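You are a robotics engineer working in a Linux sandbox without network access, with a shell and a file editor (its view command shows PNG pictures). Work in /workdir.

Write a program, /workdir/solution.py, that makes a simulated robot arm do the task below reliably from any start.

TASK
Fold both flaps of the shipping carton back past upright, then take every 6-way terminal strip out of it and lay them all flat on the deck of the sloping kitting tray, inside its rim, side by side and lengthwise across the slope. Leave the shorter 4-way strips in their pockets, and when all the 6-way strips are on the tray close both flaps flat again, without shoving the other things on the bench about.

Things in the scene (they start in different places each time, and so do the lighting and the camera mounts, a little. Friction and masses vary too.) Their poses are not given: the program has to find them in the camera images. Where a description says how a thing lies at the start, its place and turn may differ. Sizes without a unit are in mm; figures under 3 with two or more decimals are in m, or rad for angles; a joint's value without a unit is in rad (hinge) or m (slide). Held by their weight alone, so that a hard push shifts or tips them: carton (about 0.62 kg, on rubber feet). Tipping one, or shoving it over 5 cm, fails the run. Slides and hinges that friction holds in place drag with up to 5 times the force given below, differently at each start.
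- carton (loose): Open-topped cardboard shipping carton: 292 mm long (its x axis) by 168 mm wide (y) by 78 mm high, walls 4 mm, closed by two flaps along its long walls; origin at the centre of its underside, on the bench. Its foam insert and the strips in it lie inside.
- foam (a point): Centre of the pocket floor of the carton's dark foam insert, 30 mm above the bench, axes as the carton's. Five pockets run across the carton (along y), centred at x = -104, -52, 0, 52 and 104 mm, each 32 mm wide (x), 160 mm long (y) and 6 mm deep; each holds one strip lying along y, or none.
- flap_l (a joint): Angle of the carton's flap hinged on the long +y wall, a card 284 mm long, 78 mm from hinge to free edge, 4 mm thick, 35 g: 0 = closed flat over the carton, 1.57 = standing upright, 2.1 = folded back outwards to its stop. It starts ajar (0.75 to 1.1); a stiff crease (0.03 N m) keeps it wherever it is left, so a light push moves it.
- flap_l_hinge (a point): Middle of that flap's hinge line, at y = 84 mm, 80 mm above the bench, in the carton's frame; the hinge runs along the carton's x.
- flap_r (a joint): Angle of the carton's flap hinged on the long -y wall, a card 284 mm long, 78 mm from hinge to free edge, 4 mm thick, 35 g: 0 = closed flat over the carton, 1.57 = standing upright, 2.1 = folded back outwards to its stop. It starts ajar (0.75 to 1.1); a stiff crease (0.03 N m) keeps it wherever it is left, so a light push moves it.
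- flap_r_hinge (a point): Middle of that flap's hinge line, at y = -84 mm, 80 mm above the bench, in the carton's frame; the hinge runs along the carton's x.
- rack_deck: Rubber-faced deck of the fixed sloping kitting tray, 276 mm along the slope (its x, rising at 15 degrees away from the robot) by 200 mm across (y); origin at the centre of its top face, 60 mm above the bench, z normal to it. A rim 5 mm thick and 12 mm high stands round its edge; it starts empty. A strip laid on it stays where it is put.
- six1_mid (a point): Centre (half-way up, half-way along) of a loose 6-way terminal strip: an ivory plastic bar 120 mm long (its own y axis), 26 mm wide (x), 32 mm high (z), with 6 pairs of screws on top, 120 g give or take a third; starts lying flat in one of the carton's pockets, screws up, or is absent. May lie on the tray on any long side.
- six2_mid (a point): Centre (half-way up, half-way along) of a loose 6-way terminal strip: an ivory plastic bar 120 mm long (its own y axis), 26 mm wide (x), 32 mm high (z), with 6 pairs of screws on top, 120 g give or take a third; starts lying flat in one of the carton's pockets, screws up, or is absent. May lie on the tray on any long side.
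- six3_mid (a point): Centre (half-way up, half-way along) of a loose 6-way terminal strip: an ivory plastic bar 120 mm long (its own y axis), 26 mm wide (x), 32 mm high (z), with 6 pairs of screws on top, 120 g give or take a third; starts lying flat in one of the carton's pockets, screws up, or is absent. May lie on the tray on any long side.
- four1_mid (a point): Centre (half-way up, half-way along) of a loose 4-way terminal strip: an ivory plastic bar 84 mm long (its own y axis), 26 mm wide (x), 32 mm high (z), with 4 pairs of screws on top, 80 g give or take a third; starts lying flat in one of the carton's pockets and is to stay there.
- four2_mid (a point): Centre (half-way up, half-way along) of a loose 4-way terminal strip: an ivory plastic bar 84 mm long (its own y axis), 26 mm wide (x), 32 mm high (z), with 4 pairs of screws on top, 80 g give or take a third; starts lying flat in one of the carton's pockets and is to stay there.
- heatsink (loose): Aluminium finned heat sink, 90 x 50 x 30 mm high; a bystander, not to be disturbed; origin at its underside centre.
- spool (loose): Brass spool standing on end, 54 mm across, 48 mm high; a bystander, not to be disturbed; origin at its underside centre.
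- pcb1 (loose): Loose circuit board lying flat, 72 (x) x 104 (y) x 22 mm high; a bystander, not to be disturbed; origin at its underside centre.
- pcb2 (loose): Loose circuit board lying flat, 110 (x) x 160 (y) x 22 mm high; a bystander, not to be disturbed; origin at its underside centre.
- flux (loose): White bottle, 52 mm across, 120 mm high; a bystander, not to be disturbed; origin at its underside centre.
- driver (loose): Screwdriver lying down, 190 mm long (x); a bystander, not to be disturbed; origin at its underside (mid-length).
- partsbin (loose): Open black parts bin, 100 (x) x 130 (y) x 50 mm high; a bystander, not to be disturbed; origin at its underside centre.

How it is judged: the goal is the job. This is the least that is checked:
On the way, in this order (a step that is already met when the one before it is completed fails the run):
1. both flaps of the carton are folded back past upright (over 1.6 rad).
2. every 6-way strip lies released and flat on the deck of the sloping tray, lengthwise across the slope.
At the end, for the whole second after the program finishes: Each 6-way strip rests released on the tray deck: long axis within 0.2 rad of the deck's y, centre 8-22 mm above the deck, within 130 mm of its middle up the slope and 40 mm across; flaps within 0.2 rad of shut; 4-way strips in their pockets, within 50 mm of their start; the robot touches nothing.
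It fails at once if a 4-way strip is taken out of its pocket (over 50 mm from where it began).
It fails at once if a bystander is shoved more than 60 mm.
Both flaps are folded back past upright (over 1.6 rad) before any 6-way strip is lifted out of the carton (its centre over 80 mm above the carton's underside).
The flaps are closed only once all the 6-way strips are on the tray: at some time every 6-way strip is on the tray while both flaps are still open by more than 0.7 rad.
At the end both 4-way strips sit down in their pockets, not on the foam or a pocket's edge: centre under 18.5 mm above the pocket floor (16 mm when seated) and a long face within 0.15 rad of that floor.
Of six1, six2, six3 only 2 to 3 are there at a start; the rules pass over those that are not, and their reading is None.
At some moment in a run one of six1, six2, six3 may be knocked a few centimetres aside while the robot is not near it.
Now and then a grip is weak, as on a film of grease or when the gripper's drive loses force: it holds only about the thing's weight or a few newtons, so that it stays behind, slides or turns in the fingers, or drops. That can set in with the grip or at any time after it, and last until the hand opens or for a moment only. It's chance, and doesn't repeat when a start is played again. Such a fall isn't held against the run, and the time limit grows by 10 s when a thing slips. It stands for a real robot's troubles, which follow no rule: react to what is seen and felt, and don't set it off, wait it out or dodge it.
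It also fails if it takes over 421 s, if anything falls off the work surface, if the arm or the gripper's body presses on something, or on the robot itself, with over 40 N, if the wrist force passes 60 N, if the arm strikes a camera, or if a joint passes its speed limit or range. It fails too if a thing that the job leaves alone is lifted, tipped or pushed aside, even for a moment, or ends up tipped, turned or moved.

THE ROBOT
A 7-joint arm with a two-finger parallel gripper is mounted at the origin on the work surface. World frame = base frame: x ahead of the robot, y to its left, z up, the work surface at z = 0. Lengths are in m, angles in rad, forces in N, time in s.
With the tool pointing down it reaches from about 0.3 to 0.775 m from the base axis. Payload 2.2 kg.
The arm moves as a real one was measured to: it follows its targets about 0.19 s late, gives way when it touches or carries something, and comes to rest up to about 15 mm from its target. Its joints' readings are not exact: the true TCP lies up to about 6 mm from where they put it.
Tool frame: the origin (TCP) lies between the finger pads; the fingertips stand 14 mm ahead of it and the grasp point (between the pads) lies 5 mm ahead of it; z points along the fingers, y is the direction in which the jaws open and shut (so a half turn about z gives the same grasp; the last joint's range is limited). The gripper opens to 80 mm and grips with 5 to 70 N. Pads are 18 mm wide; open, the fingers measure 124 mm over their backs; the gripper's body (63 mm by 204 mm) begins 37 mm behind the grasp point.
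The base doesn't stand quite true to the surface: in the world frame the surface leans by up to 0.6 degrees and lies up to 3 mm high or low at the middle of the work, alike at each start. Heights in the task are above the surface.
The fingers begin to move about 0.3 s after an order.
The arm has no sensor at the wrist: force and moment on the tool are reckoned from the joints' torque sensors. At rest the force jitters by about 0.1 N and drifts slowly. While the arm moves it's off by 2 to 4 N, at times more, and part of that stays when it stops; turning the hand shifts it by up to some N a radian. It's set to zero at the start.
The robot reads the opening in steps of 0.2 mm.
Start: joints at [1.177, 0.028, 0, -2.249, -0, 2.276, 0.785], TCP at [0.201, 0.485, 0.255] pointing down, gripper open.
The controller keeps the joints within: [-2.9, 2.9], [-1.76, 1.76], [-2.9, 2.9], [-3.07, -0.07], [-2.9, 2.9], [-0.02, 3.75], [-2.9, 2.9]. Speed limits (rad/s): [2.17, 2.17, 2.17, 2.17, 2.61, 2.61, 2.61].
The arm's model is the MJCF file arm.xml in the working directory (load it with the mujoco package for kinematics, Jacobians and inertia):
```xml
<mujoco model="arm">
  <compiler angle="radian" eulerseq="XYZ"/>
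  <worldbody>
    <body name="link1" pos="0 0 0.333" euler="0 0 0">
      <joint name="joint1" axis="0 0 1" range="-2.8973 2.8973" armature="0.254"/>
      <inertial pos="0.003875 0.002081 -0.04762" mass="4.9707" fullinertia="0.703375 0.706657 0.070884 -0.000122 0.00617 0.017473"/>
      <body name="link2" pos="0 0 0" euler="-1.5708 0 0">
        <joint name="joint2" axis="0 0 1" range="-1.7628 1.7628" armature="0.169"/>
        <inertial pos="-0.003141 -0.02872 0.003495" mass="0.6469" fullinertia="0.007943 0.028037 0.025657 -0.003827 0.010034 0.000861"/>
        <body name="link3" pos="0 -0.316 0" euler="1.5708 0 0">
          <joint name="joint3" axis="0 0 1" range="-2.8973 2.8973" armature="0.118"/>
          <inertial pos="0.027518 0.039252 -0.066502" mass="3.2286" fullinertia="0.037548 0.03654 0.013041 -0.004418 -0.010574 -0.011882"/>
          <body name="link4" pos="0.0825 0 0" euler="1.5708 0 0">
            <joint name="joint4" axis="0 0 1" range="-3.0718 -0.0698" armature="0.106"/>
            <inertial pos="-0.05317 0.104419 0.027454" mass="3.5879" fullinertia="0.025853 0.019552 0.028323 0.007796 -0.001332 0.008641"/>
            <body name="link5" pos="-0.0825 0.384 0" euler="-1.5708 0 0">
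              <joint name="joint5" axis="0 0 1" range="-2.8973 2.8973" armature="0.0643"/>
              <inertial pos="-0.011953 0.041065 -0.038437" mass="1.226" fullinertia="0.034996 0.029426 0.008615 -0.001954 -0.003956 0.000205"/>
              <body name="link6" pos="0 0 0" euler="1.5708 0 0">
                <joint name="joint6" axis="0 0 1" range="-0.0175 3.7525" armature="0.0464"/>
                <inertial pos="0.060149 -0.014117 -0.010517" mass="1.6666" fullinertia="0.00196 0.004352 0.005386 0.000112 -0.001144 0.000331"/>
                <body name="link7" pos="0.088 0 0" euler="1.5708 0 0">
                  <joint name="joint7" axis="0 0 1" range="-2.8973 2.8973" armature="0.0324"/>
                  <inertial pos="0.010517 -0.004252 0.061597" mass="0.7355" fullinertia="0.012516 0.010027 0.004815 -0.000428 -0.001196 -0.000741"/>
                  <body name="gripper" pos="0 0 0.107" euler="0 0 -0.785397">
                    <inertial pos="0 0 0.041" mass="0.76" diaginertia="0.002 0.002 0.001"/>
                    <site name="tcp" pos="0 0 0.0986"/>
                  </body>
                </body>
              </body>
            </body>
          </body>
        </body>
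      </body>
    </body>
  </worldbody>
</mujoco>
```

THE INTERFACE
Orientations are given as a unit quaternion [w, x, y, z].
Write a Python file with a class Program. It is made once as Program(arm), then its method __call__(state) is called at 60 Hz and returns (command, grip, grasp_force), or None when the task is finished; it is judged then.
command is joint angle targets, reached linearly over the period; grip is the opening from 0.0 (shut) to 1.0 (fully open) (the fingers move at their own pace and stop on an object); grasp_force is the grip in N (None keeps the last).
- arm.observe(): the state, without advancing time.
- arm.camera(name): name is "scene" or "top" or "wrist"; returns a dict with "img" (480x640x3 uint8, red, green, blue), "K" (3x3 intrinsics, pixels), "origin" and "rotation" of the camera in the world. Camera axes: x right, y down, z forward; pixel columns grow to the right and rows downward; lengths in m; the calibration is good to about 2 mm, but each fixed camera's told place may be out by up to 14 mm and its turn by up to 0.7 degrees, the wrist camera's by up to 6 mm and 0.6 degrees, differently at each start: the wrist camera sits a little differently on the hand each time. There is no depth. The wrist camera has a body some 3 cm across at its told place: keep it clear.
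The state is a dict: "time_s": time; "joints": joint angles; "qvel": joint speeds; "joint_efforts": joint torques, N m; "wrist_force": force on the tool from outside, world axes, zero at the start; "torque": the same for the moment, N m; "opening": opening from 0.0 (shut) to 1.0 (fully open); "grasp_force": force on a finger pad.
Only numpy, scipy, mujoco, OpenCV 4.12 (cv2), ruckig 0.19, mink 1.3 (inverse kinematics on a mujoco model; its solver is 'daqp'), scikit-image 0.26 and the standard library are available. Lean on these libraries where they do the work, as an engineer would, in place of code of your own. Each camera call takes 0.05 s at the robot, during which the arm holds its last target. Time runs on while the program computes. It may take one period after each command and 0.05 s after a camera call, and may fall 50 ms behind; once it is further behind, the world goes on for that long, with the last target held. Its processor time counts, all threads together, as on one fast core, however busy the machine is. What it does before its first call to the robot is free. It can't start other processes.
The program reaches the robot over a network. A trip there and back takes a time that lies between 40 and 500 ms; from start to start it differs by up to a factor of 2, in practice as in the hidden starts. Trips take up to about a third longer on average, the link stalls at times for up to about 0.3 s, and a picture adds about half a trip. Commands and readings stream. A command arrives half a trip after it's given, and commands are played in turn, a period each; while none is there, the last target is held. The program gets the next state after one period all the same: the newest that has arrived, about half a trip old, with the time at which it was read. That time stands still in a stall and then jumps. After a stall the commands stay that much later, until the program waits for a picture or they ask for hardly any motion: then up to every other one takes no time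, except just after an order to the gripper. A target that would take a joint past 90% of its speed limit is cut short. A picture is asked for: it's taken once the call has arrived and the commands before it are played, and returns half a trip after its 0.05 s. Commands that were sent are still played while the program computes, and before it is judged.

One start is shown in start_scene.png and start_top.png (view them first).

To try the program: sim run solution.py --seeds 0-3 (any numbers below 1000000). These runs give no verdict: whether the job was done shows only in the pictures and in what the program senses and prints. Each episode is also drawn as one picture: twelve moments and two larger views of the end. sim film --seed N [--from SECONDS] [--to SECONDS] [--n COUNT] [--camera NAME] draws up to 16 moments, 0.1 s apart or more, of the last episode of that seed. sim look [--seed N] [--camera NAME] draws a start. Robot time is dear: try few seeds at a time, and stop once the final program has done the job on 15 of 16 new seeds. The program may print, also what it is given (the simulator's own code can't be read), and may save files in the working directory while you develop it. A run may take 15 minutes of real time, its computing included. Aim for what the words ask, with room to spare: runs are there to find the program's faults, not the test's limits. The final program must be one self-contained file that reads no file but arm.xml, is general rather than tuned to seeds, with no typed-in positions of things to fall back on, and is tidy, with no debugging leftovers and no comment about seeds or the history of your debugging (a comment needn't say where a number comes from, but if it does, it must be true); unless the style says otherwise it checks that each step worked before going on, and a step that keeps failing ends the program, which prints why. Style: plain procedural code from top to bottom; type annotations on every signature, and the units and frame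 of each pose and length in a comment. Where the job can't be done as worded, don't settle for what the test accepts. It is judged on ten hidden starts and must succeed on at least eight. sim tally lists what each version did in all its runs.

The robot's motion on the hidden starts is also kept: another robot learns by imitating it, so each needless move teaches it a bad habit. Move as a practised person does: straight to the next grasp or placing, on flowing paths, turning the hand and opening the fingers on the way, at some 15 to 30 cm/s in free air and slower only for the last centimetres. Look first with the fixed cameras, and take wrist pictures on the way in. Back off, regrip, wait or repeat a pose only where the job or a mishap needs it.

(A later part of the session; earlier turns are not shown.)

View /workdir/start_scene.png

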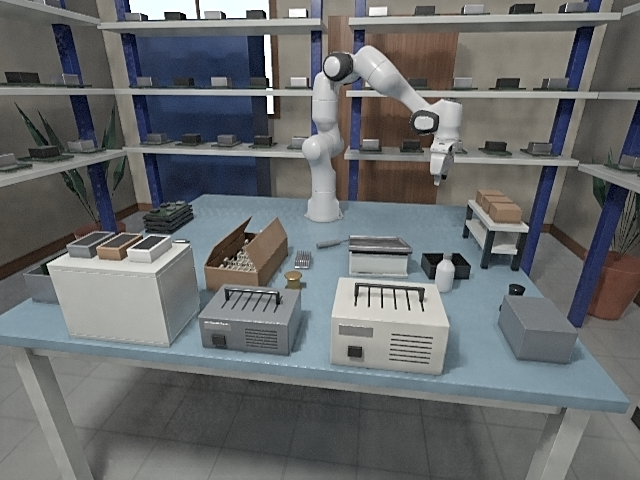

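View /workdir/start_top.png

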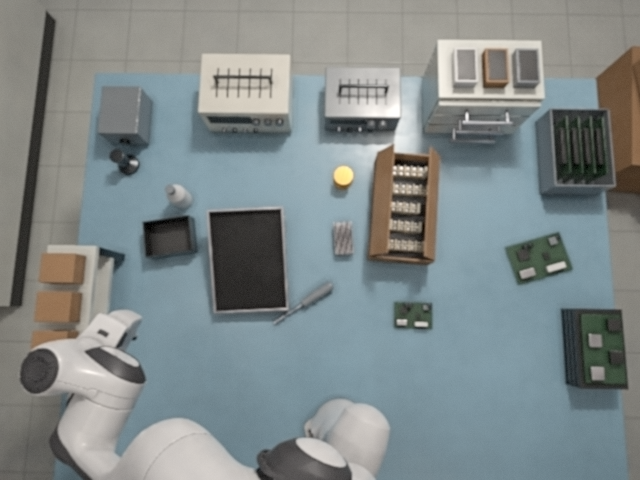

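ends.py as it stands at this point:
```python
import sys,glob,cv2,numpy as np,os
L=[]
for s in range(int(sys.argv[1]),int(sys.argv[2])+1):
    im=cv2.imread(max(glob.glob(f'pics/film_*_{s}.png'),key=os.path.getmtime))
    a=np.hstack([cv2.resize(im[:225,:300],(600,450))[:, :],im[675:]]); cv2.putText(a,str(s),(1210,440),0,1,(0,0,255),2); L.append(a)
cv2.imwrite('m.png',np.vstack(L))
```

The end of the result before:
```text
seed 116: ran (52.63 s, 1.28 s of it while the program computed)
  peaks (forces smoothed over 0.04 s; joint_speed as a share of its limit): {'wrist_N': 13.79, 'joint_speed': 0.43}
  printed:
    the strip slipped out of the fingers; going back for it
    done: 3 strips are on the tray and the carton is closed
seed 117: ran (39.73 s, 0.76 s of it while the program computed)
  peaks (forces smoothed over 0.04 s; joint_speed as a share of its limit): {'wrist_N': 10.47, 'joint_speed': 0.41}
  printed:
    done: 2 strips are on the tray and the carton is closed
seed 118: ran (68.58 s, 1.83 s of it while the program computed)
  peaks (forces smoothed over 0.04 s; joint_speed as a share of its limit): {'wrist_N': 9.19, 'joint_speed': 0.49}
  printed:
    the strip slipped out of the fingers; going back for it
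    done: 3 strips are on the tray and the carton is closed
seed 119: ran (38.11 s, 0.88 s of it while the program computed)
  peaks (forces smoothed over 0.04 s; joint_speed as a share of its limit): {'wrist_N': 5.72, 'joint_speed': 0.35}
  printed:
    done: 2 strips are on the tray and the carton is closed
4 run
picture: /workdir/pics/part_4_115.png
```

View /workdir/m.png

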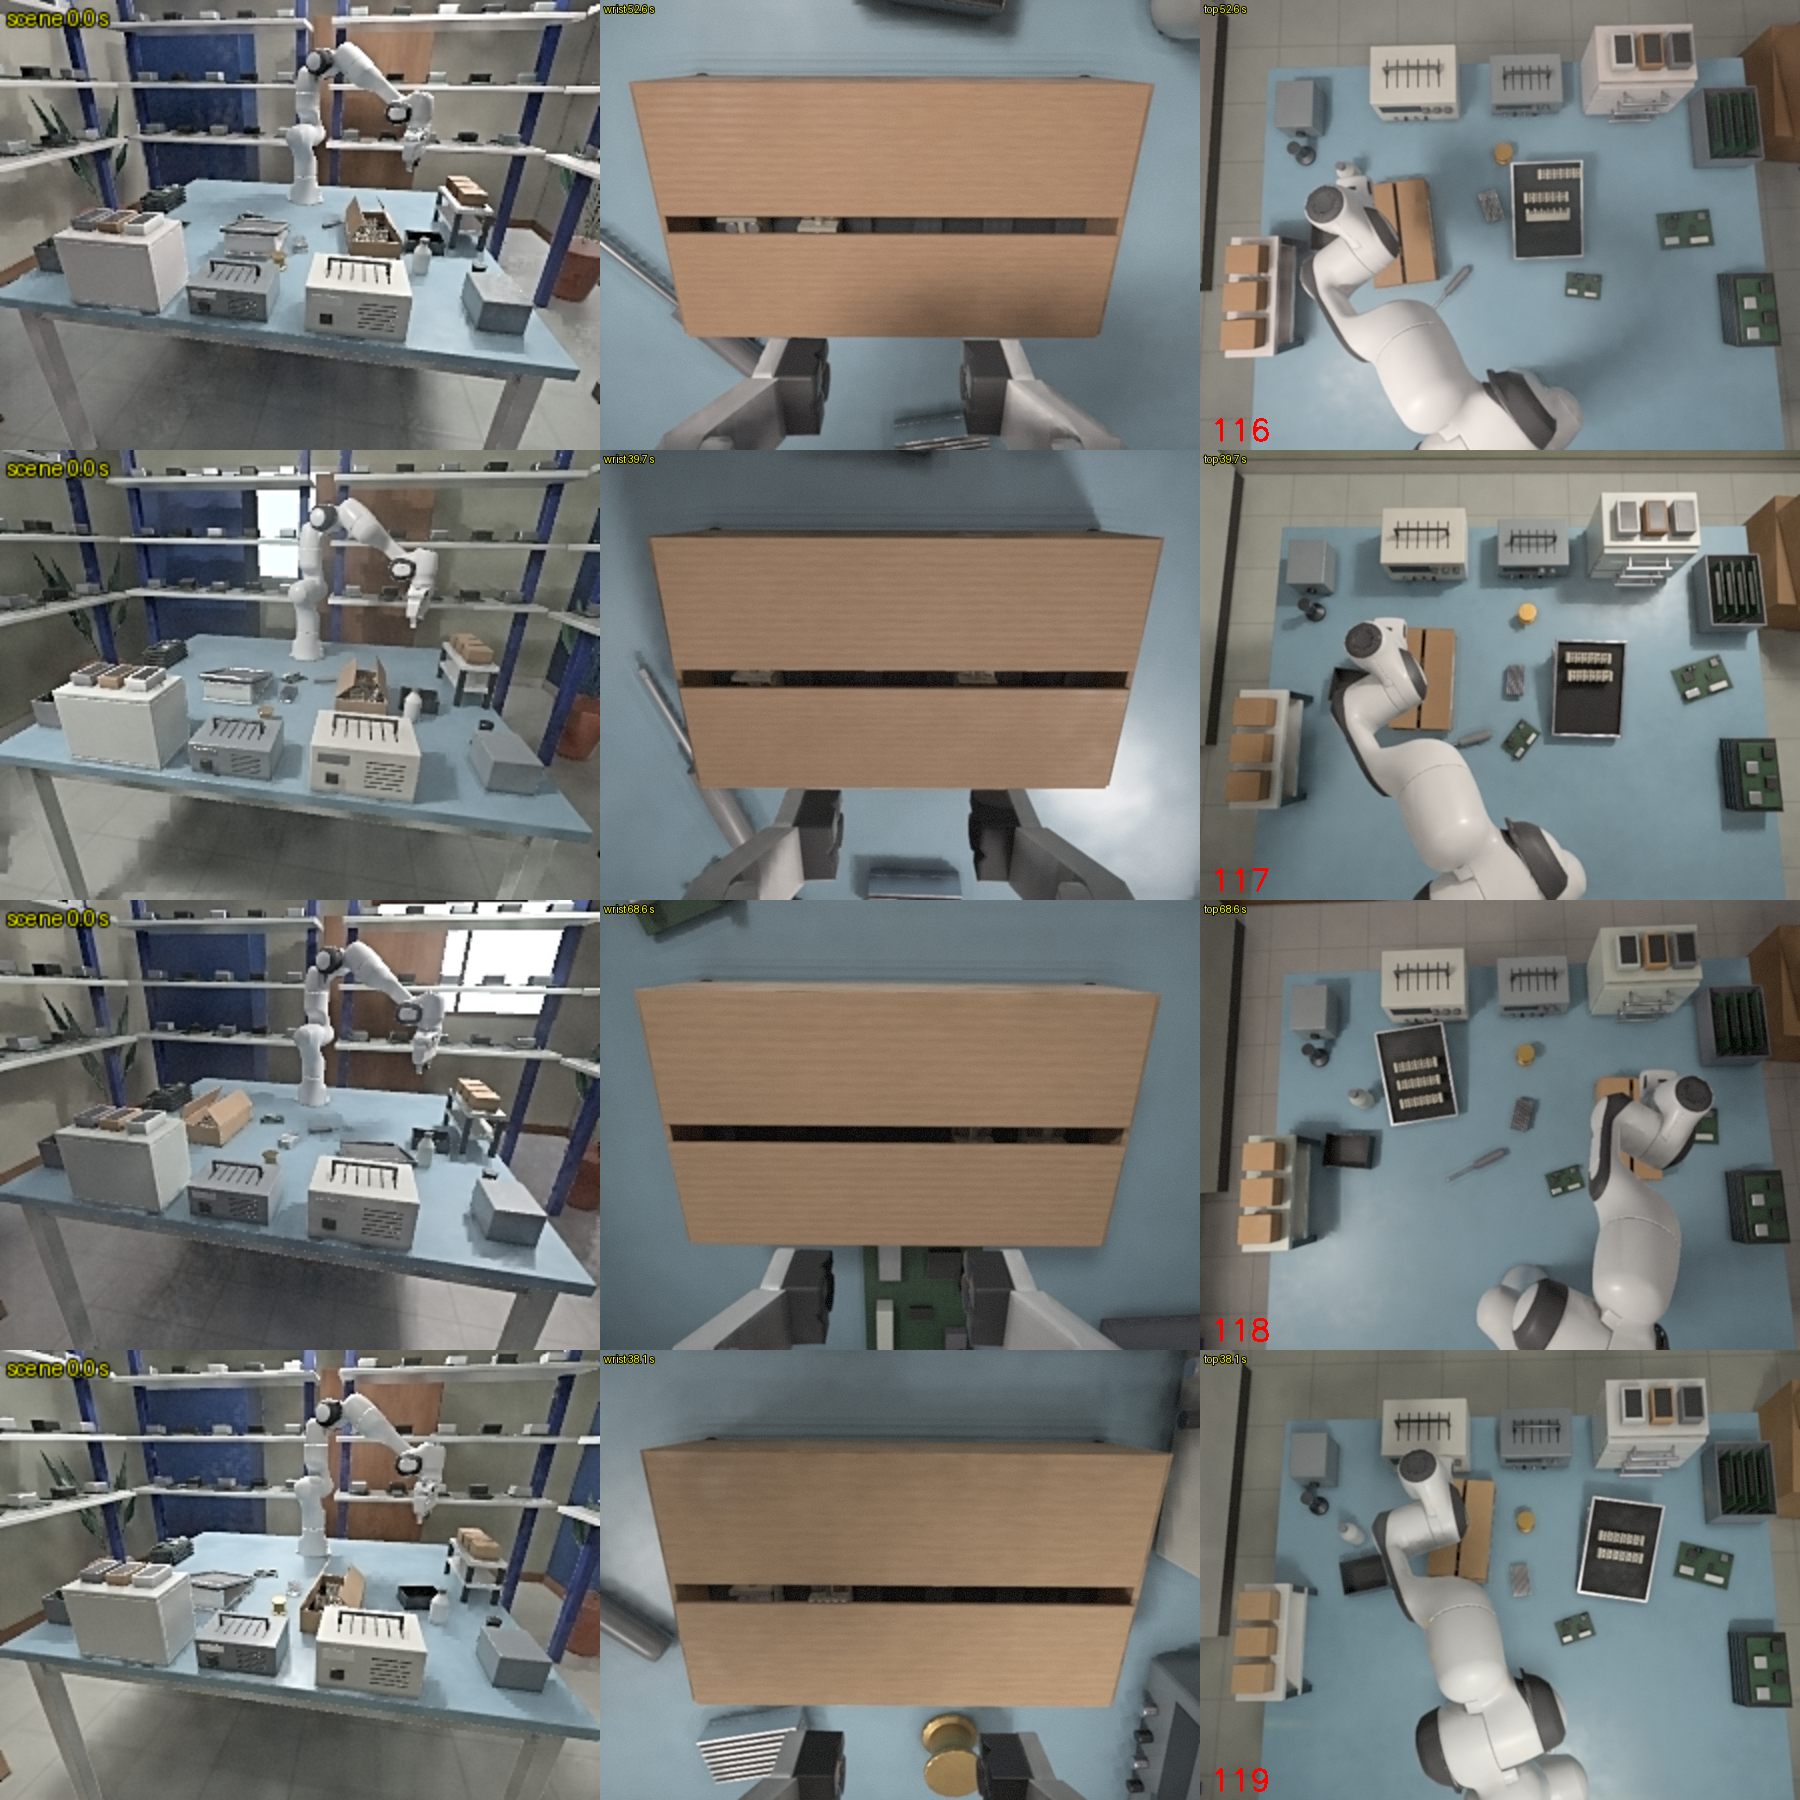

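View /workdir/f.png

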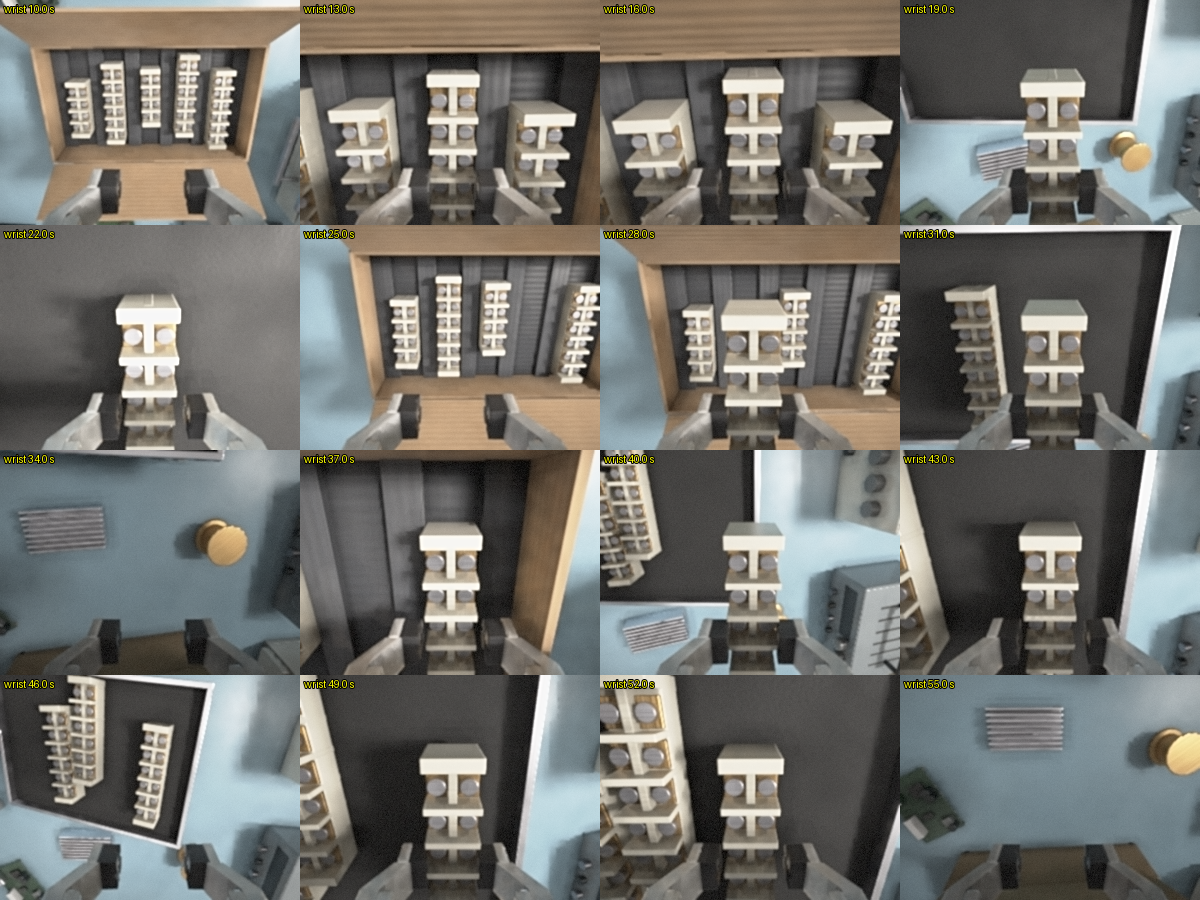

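```bash
cd /workdir && sim film --seed 116 --from 11 --to 45 --n 16 --camera wrist; sim film --seed 118 --from 11 --to 60 --n 16 --camera wrist; python -c "
import cv2,glob,numpy as np
cv2.imwrite('f.png',np.vstack([cv2.imread(sorted(glob.glob('pics/part_*_%d.png'%s))[-1]) for s in(116,118)]))"; sim run solution.py --seeds 120-123 | grep -v drawn; python ends.py 120 123
```

View /workdir/f.png

View /workdir/m.png

```text
picture: /workdir/pics/part_5_116.png
picture: /workdir/pics/part_6_118.png
seed 120: ran (49.72 s, 1.12 s of it while the program computed)
  peaks (forces smoothed over 0.04 s; joint_speed as a share of its limit): {'wrist_N': 8.04, 'joint_speed': 0.37}
  printed:
    done: 3 strips are on the tray and the carton is closed
seed 121: ran (49.86 s, 1.0 s of it while the program computed)
  peaks (forces smoothed over 0.04 s; joint_speed as a share of its limit): {'wrist_N': 6.71, 'joint_speed': 0.34}
  printed:
    done: 3 strips are on the tray and the carton is closed
seed 122: ran (54.2 s, 1.11 s of it while the program computed)
  peaks (forces smoothed over 0.04 s; joint_speed as a share of its limit): {'wrist_N': 8.71, 'joint_speed': 0.4}
  printed:
    a strip has moved on the tray; going back to look
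    done: 3 strips are on the tray and the carton is closed
seed 123: ran (43.43 s, 0.95 s of it while the program computed)
  peaks (forces smoothed over 0.04 s; joint_speed as a share of its limit): {'wrist_N': 9.15, 'joint_speed': 0.47}
  printed:
    the strip slipped out of the fingers; going back for it
    done: 2 strips are on the tray and the carton is closed
4 run
```

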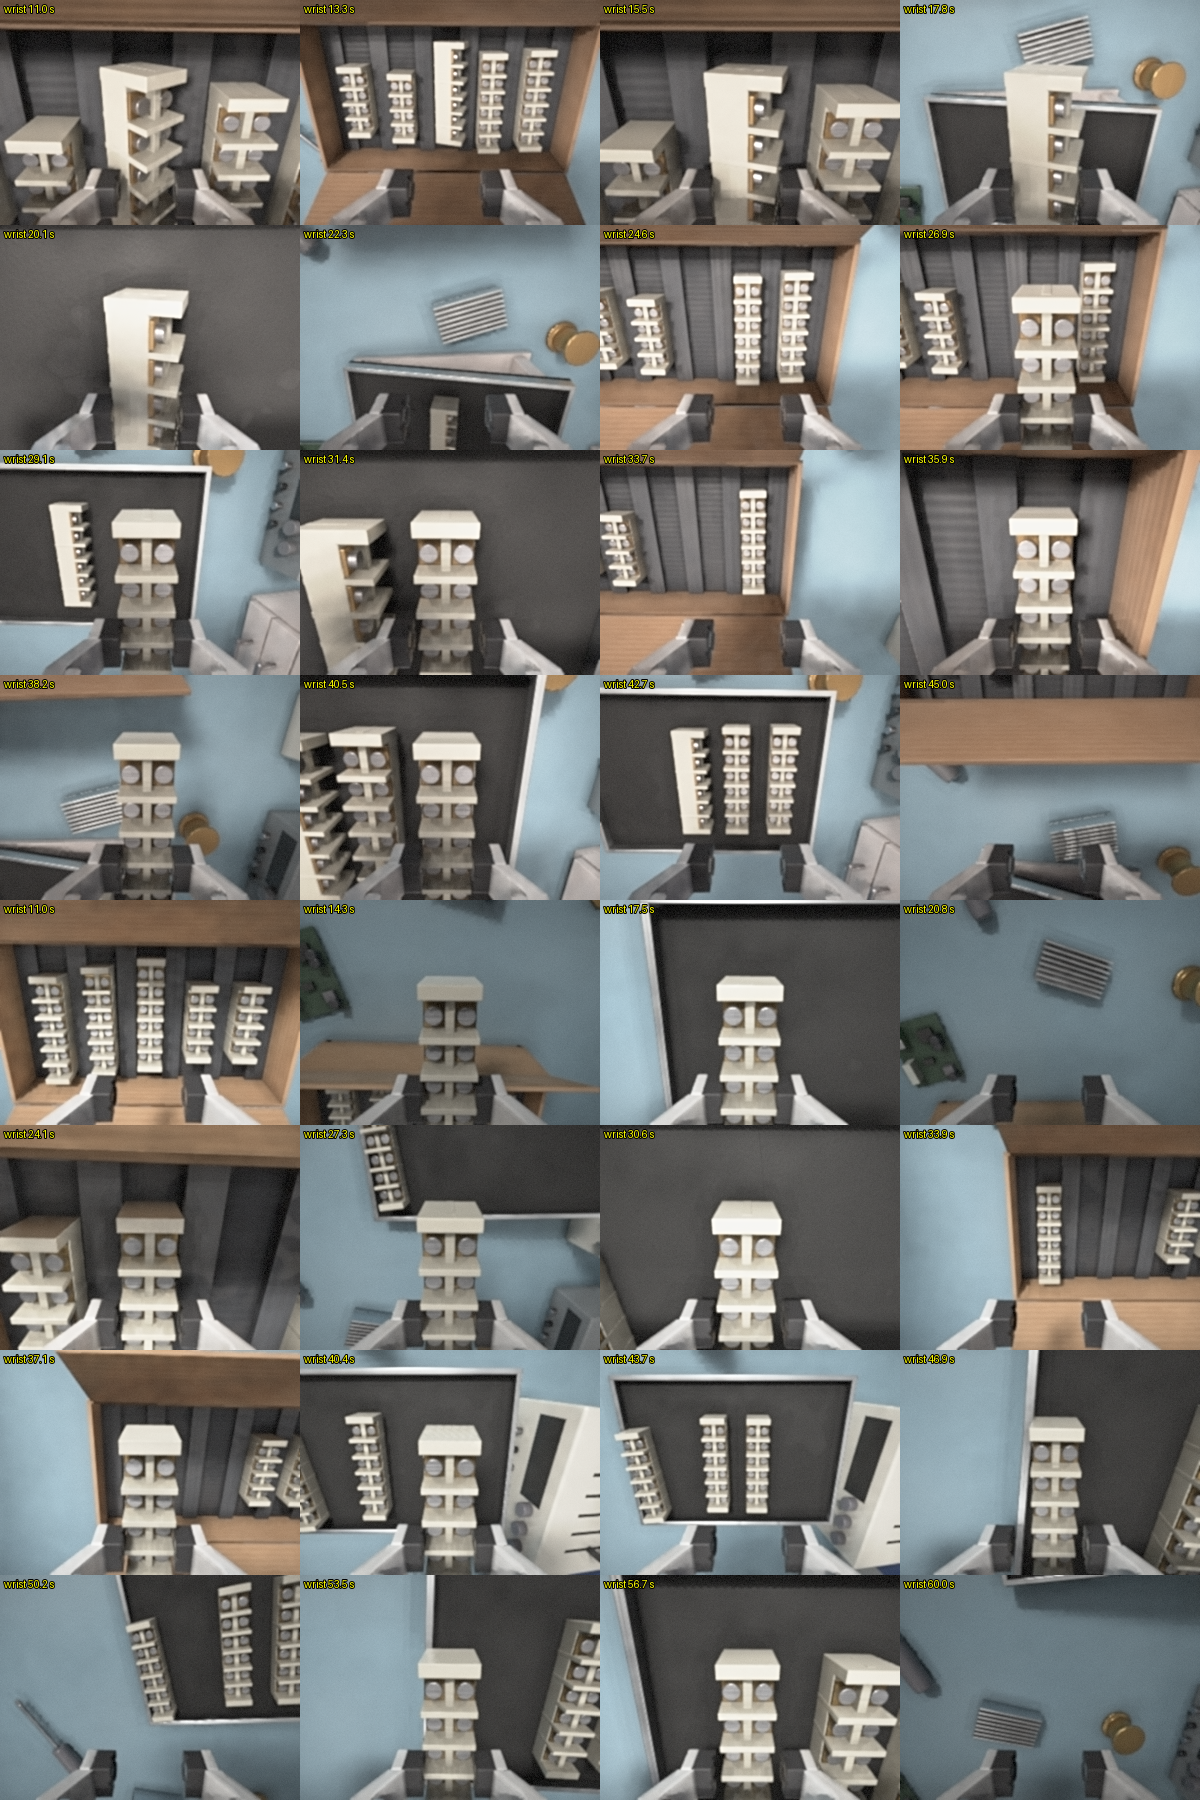

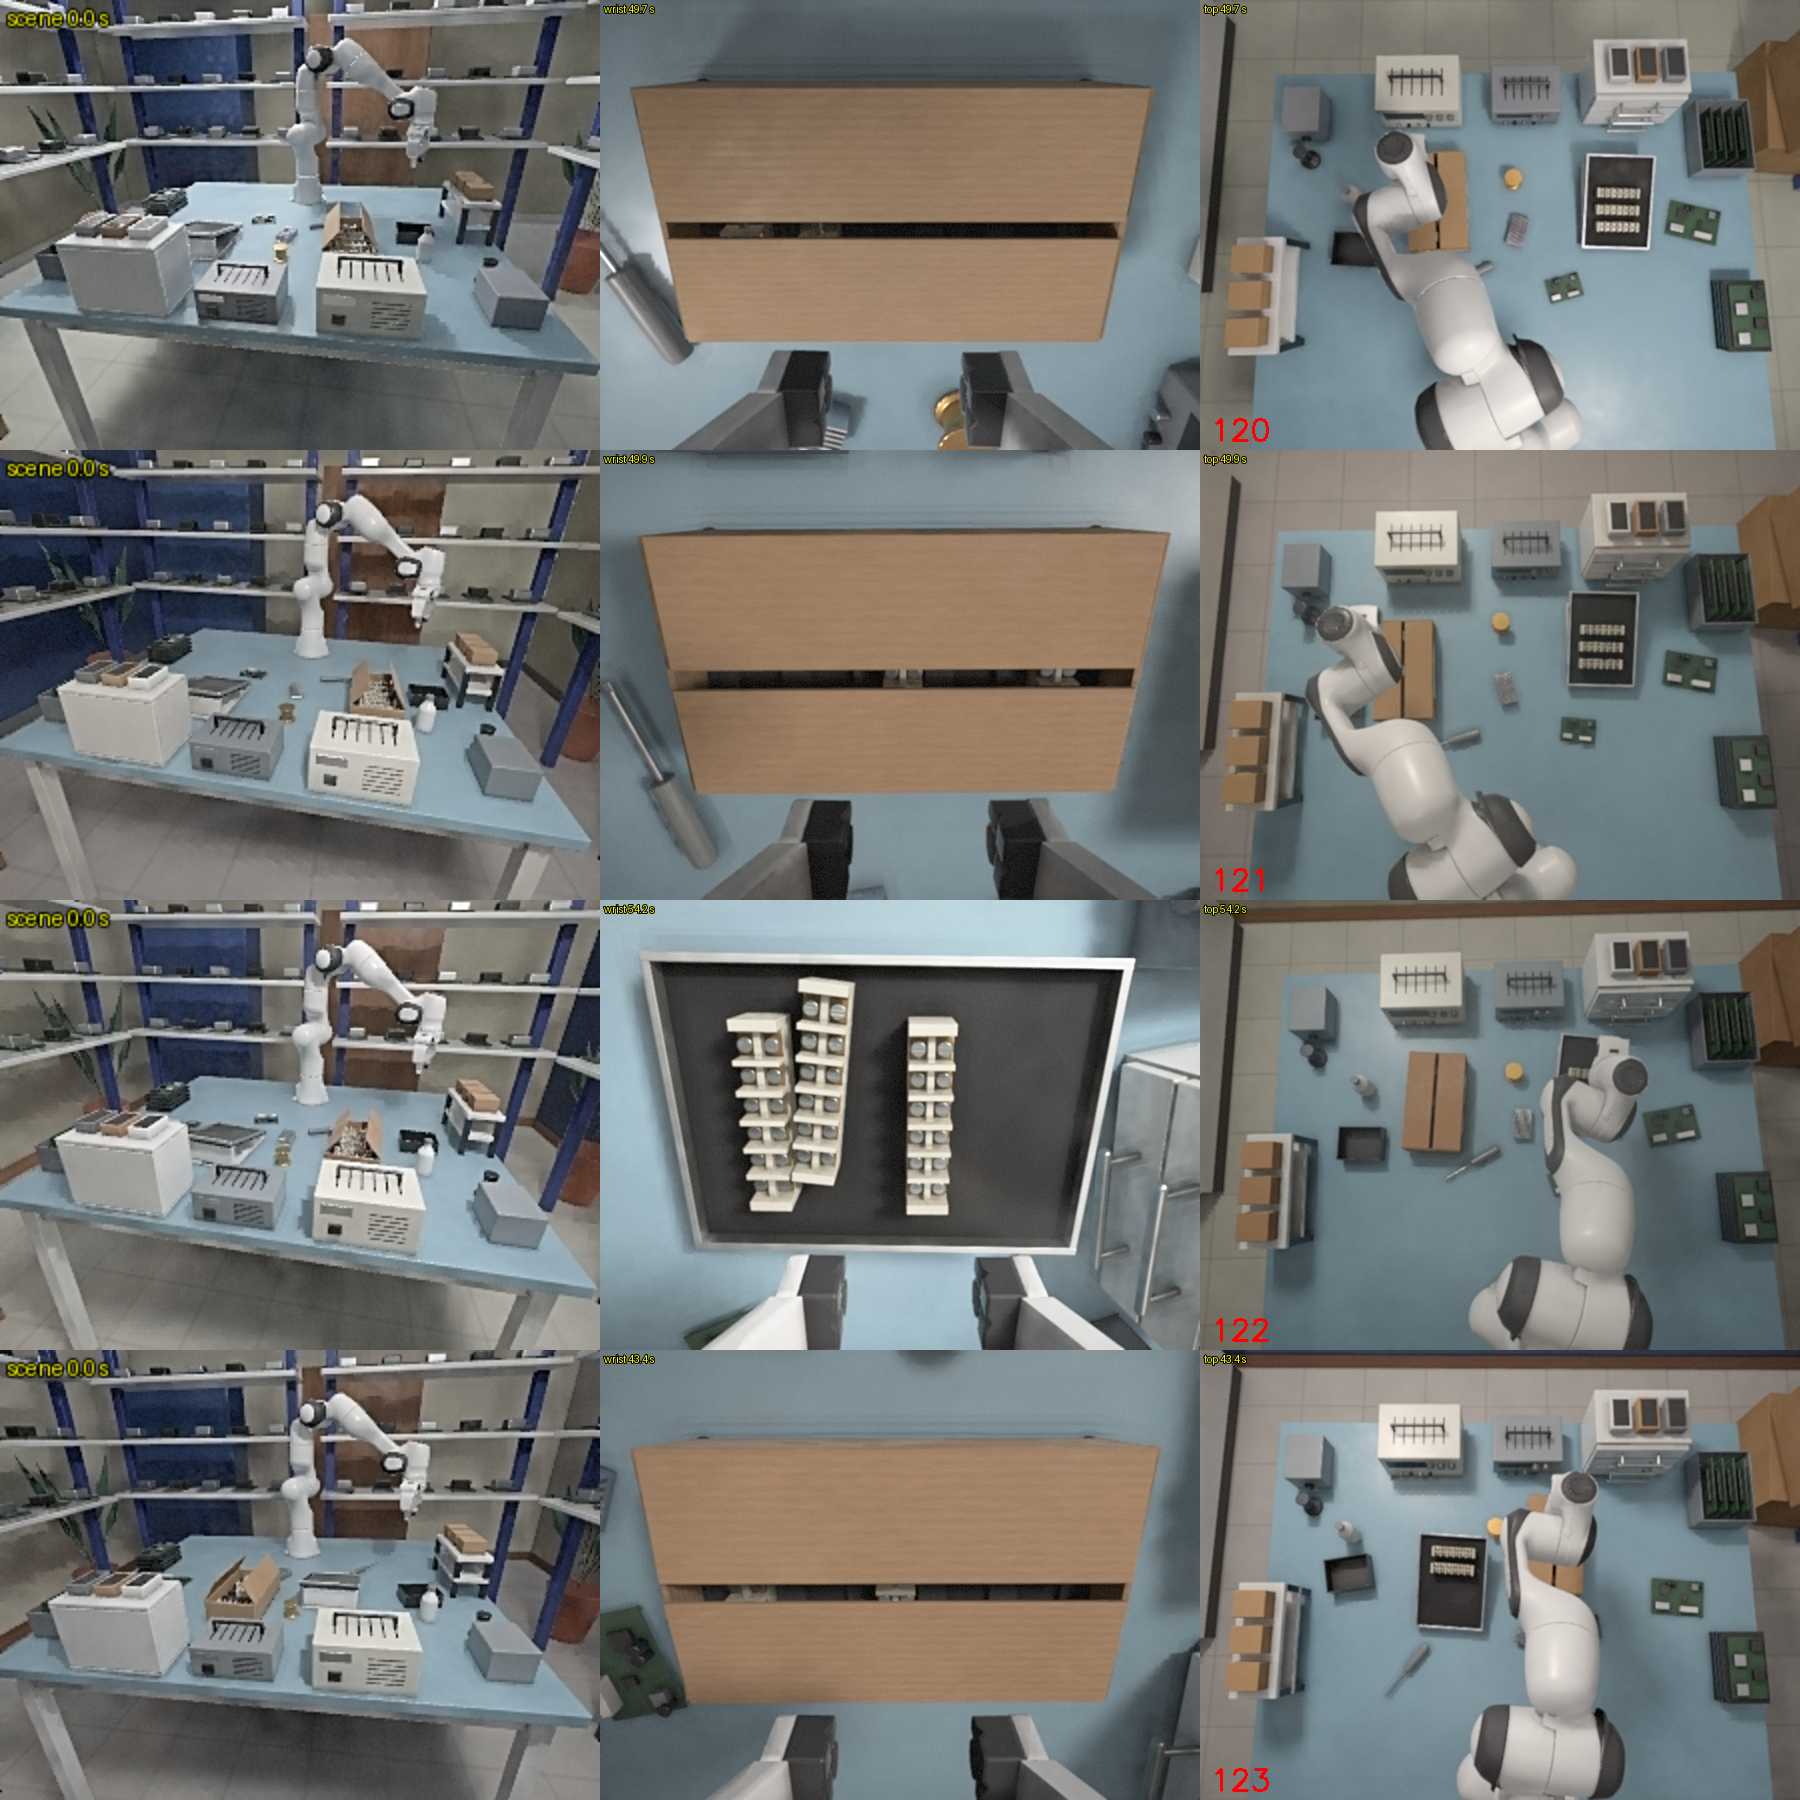

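```bash
cd /workdir && sim film --seed 116 --from 43 --to 52.6 --n 8 --camera top;  sim film --seed 116 --from 9.2 --to 11.6 --n 8 --camera wrist; python -c "
import cv2,glob,os,numpy as np
cv2.imwrite('f.png',np.vstack([cv2.imread(f) for f in sorted(glob.glob('pics/part_*_116.png'),key=os.path.getmtime)[-2:]]))"
for s in $(seq 108 123); do sim look --seed $s --camera top; done | tail -2; sim tally | tail -8
```

View /workdir/f.png

```text
picture: /workdir/pics/part_7_116.png
picture: /workdir/pics/part_8_116.png
picture: /workdir/pics/look_22.png
picture: /workdir/pics/look_23.png
version 9, devi.py: 2 runs, on seeds 20-21; peak wrist force 37 N, highest fall 150 mm, largest shift of a thing to be left alone 22 mm
version 10, dev.py: 4 runs, on seeds 22-25; peak wrist force 10 N, highest fall 1 mm, largest shift of a thing to be left alone 0 mm
version 11, devi.py: 2 runs, on seeds 26-27; peak wrist force 28 N, highest fall 94 mm, largest shift of a thing to be left alone 0 mm
version 12, solution.py: 4 runs, on seeds 100-103; peak wrist force 15 N, highest fall 0 mm, largest shift of a thing to be left alone 2 mm
version 13, dev.py: 1 runs, on seeds 100; peak wrist force 5 N, highest fall 0 mm, largest shift of a thing to be left alone 1 mm
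version 14, solution.py: 4 runs, on seeds 104-107; peak wrist force 9 N, highest fall 2 mm, largest shift of a thing to be left alone 1 mm
version 15, dev.py: 1 runs, on seeds 105; peak wrist force 9 N, highest fall 2 mm, largest shift of a thing to be left alone 0 mm
version 16, solution.py as it stands: 16 runs, on seeds 108-123; peak wrist force 14 N, highest fall 1 mm, largest shift of a thing to be left alone 1 mm
```

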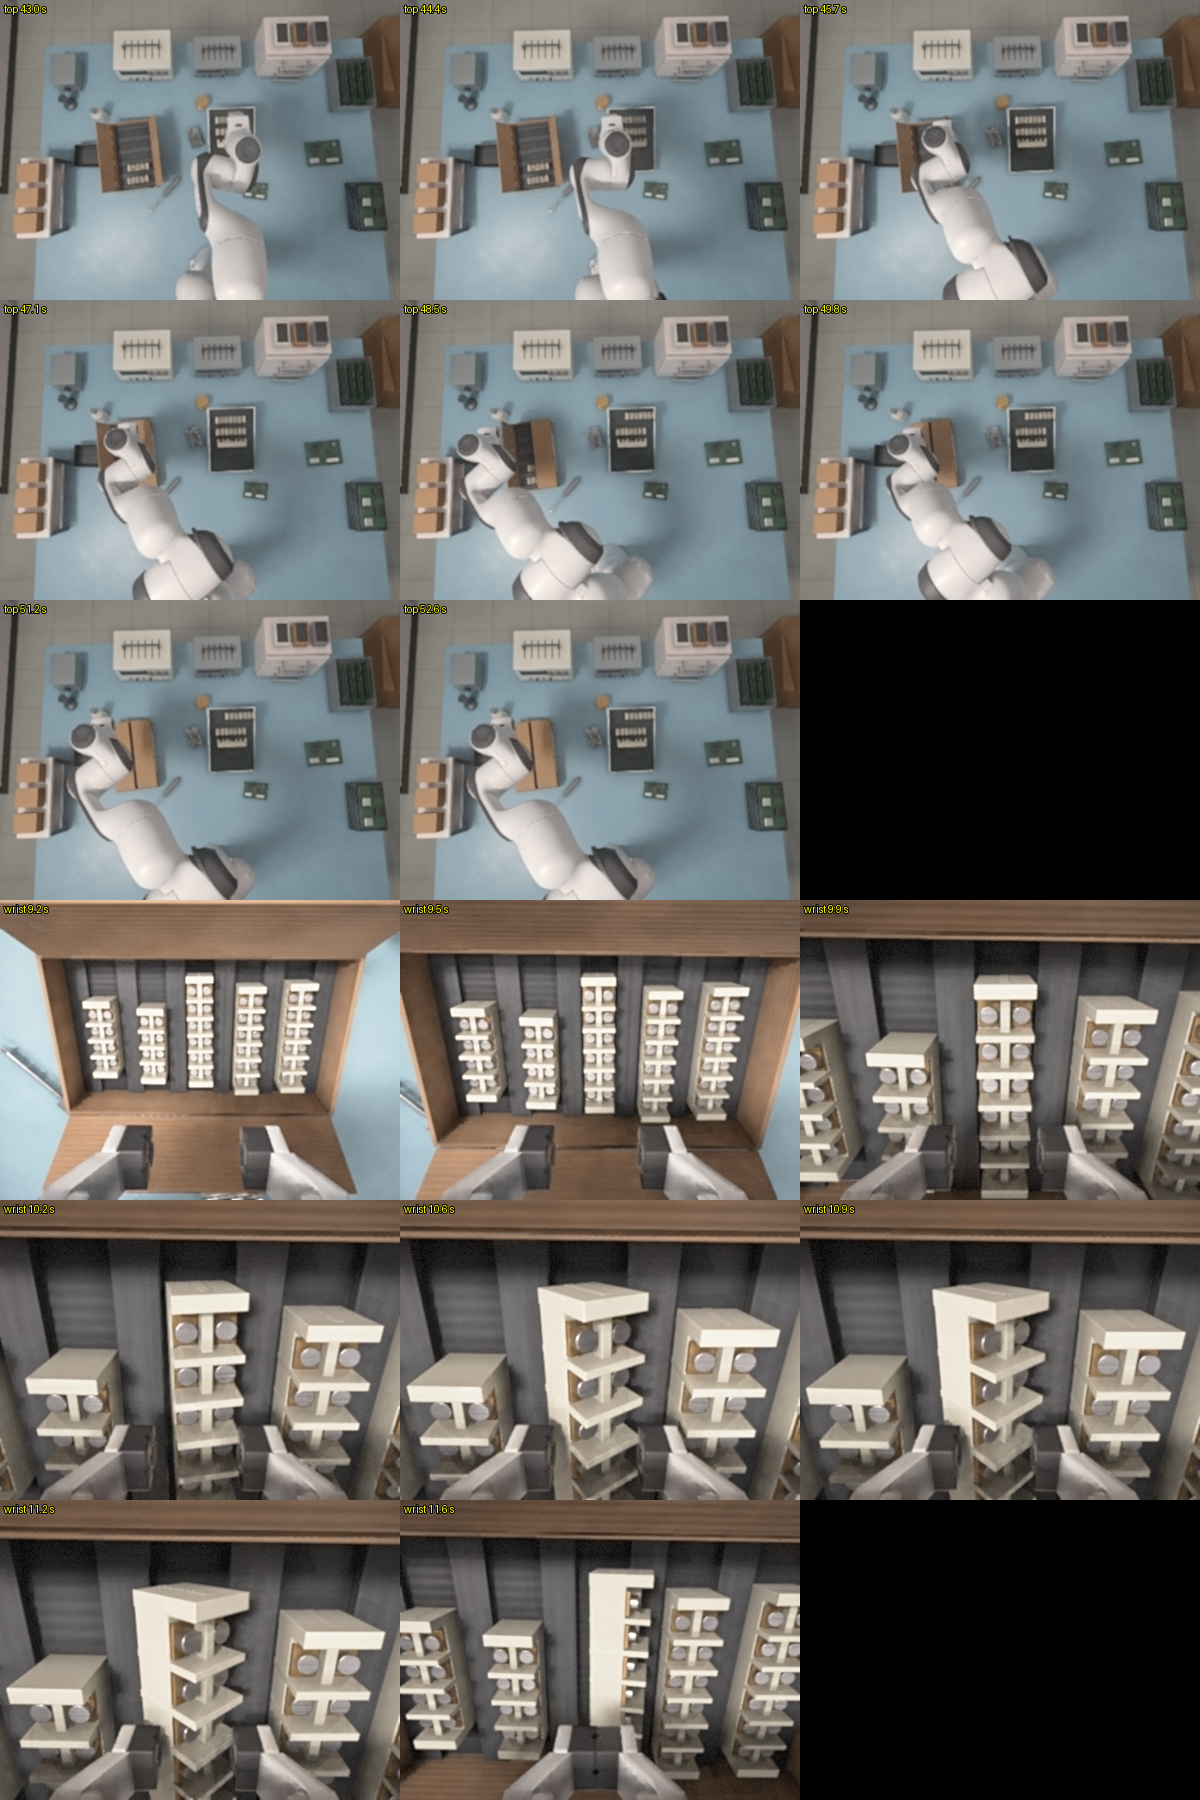

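```bash
cd /workdir && python -c "
import cv2,glob,numpy as np
L=[]
for s,(x,y) in((116,(348,210)),(115,(255,207))):
    im=cv2.imread(glob.glob('pics/film_*_%d.png'%s)[0])[675:,600:]; L.append(cv2.resize(im[y-60:y+60,x-55:x+55],None,fx=7,fy=7,interpolation=cv2.INTER_CUBIC))
cv2.imwrite('f.png',np.hstack(L))"; md5sum solution.py; sim tally | head -8; grep -nE "seed|debug|TODO|open\(|import " solution.py
```

View /workdir/f.png

```text
9eb6881644f0a9ae21ded81d77032e93  solution.py
versions 1-4: 25 runs
version 5, dev.py: 4 runs, on seeds 6-9; peak wrist force 71 N, highest fall 2 mm, largest shift of a thing to be left alone 1 mm
version 6, dev.py: 2 runs, on seeds 9-10; peak wrist force 19 N, highest fall 1 mm, largest shift of a thing to be left alone 1 mm
version 7, dev.py: 4 runs, on seeds 9,11-12,19; peak wrist force 20 N, highest fall 0 mm, largest shift of a thing to be left alone 3 mm
version 8, devi.py: 3 runs, on seeds 13-15; peak wrist force 32 N, highest fall 133 mm, largest shift of a thing to be left alone 6 mm
version 9, devi.py: 2 runs, on seeds 20-21; peak wrist force 37 N, highest fall 150 mm, largest shift of a thing to be left alone 22 mm
version 10, dev.py: 4 runs, on seeds 22-25; peak wrist force 10 N, highest fall 1 mm, largest shift of a thing to be left alone 0 mm
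version 11, devi.py: 2 runs, on seeds 26-27; peak wrist force 28 N, highest fall 94 mm, largest shift of a thing to be left alone 0 mm
7:from collections.abc import Callable, Generator
8:from dataclasses import dataclass, field
9:from itertools import product
10:from typing import Any
12:import cv2
13:import mink
14:import mujoco
15:import numpy as np
16:from scipy.ndimage import map_coordinates
17:from scipy.optimize import minimize
18:from scipy.spatial.transform import Rotation
```

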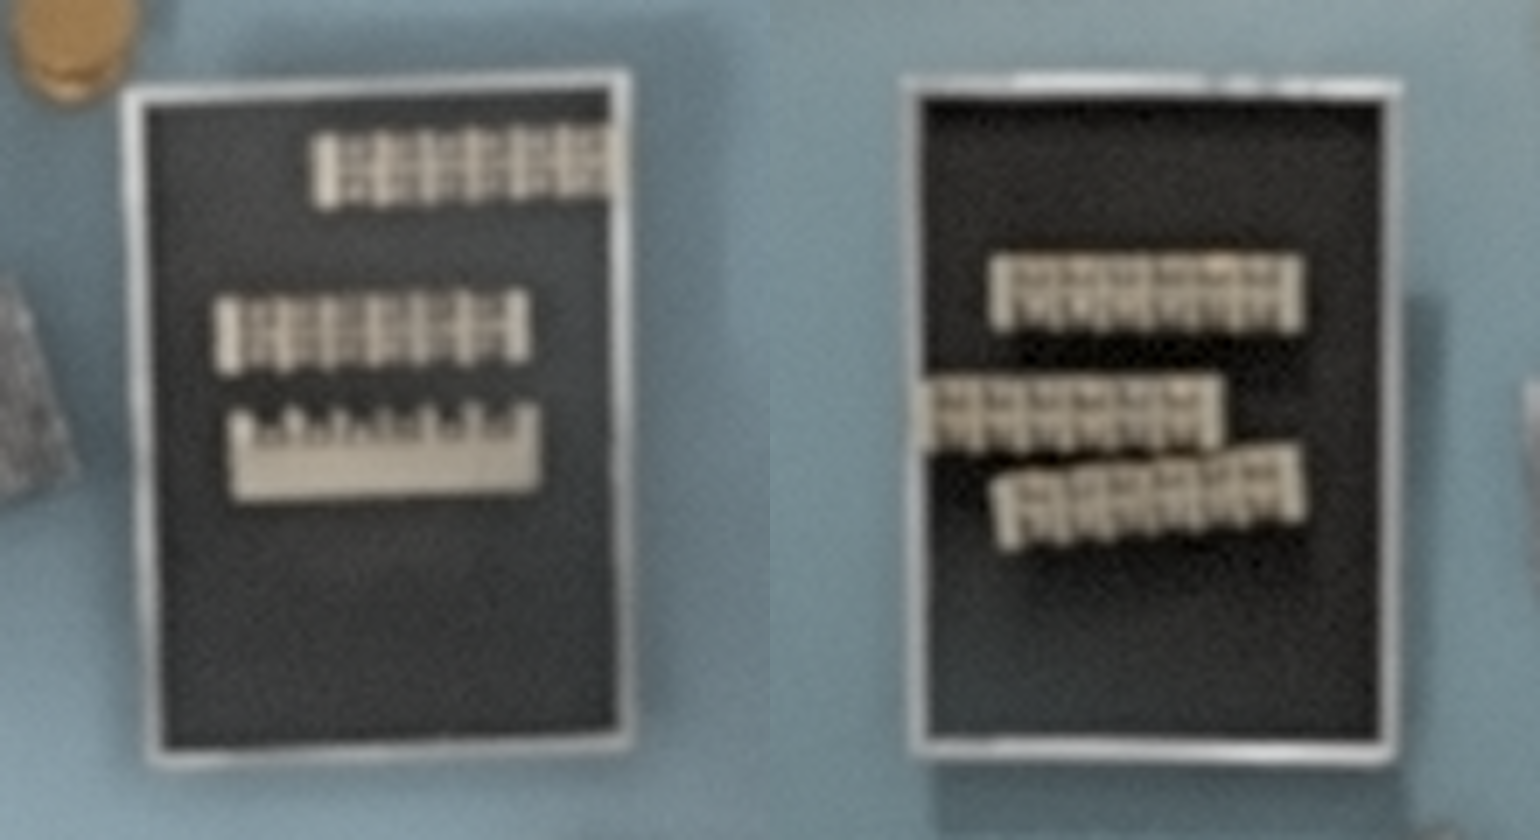

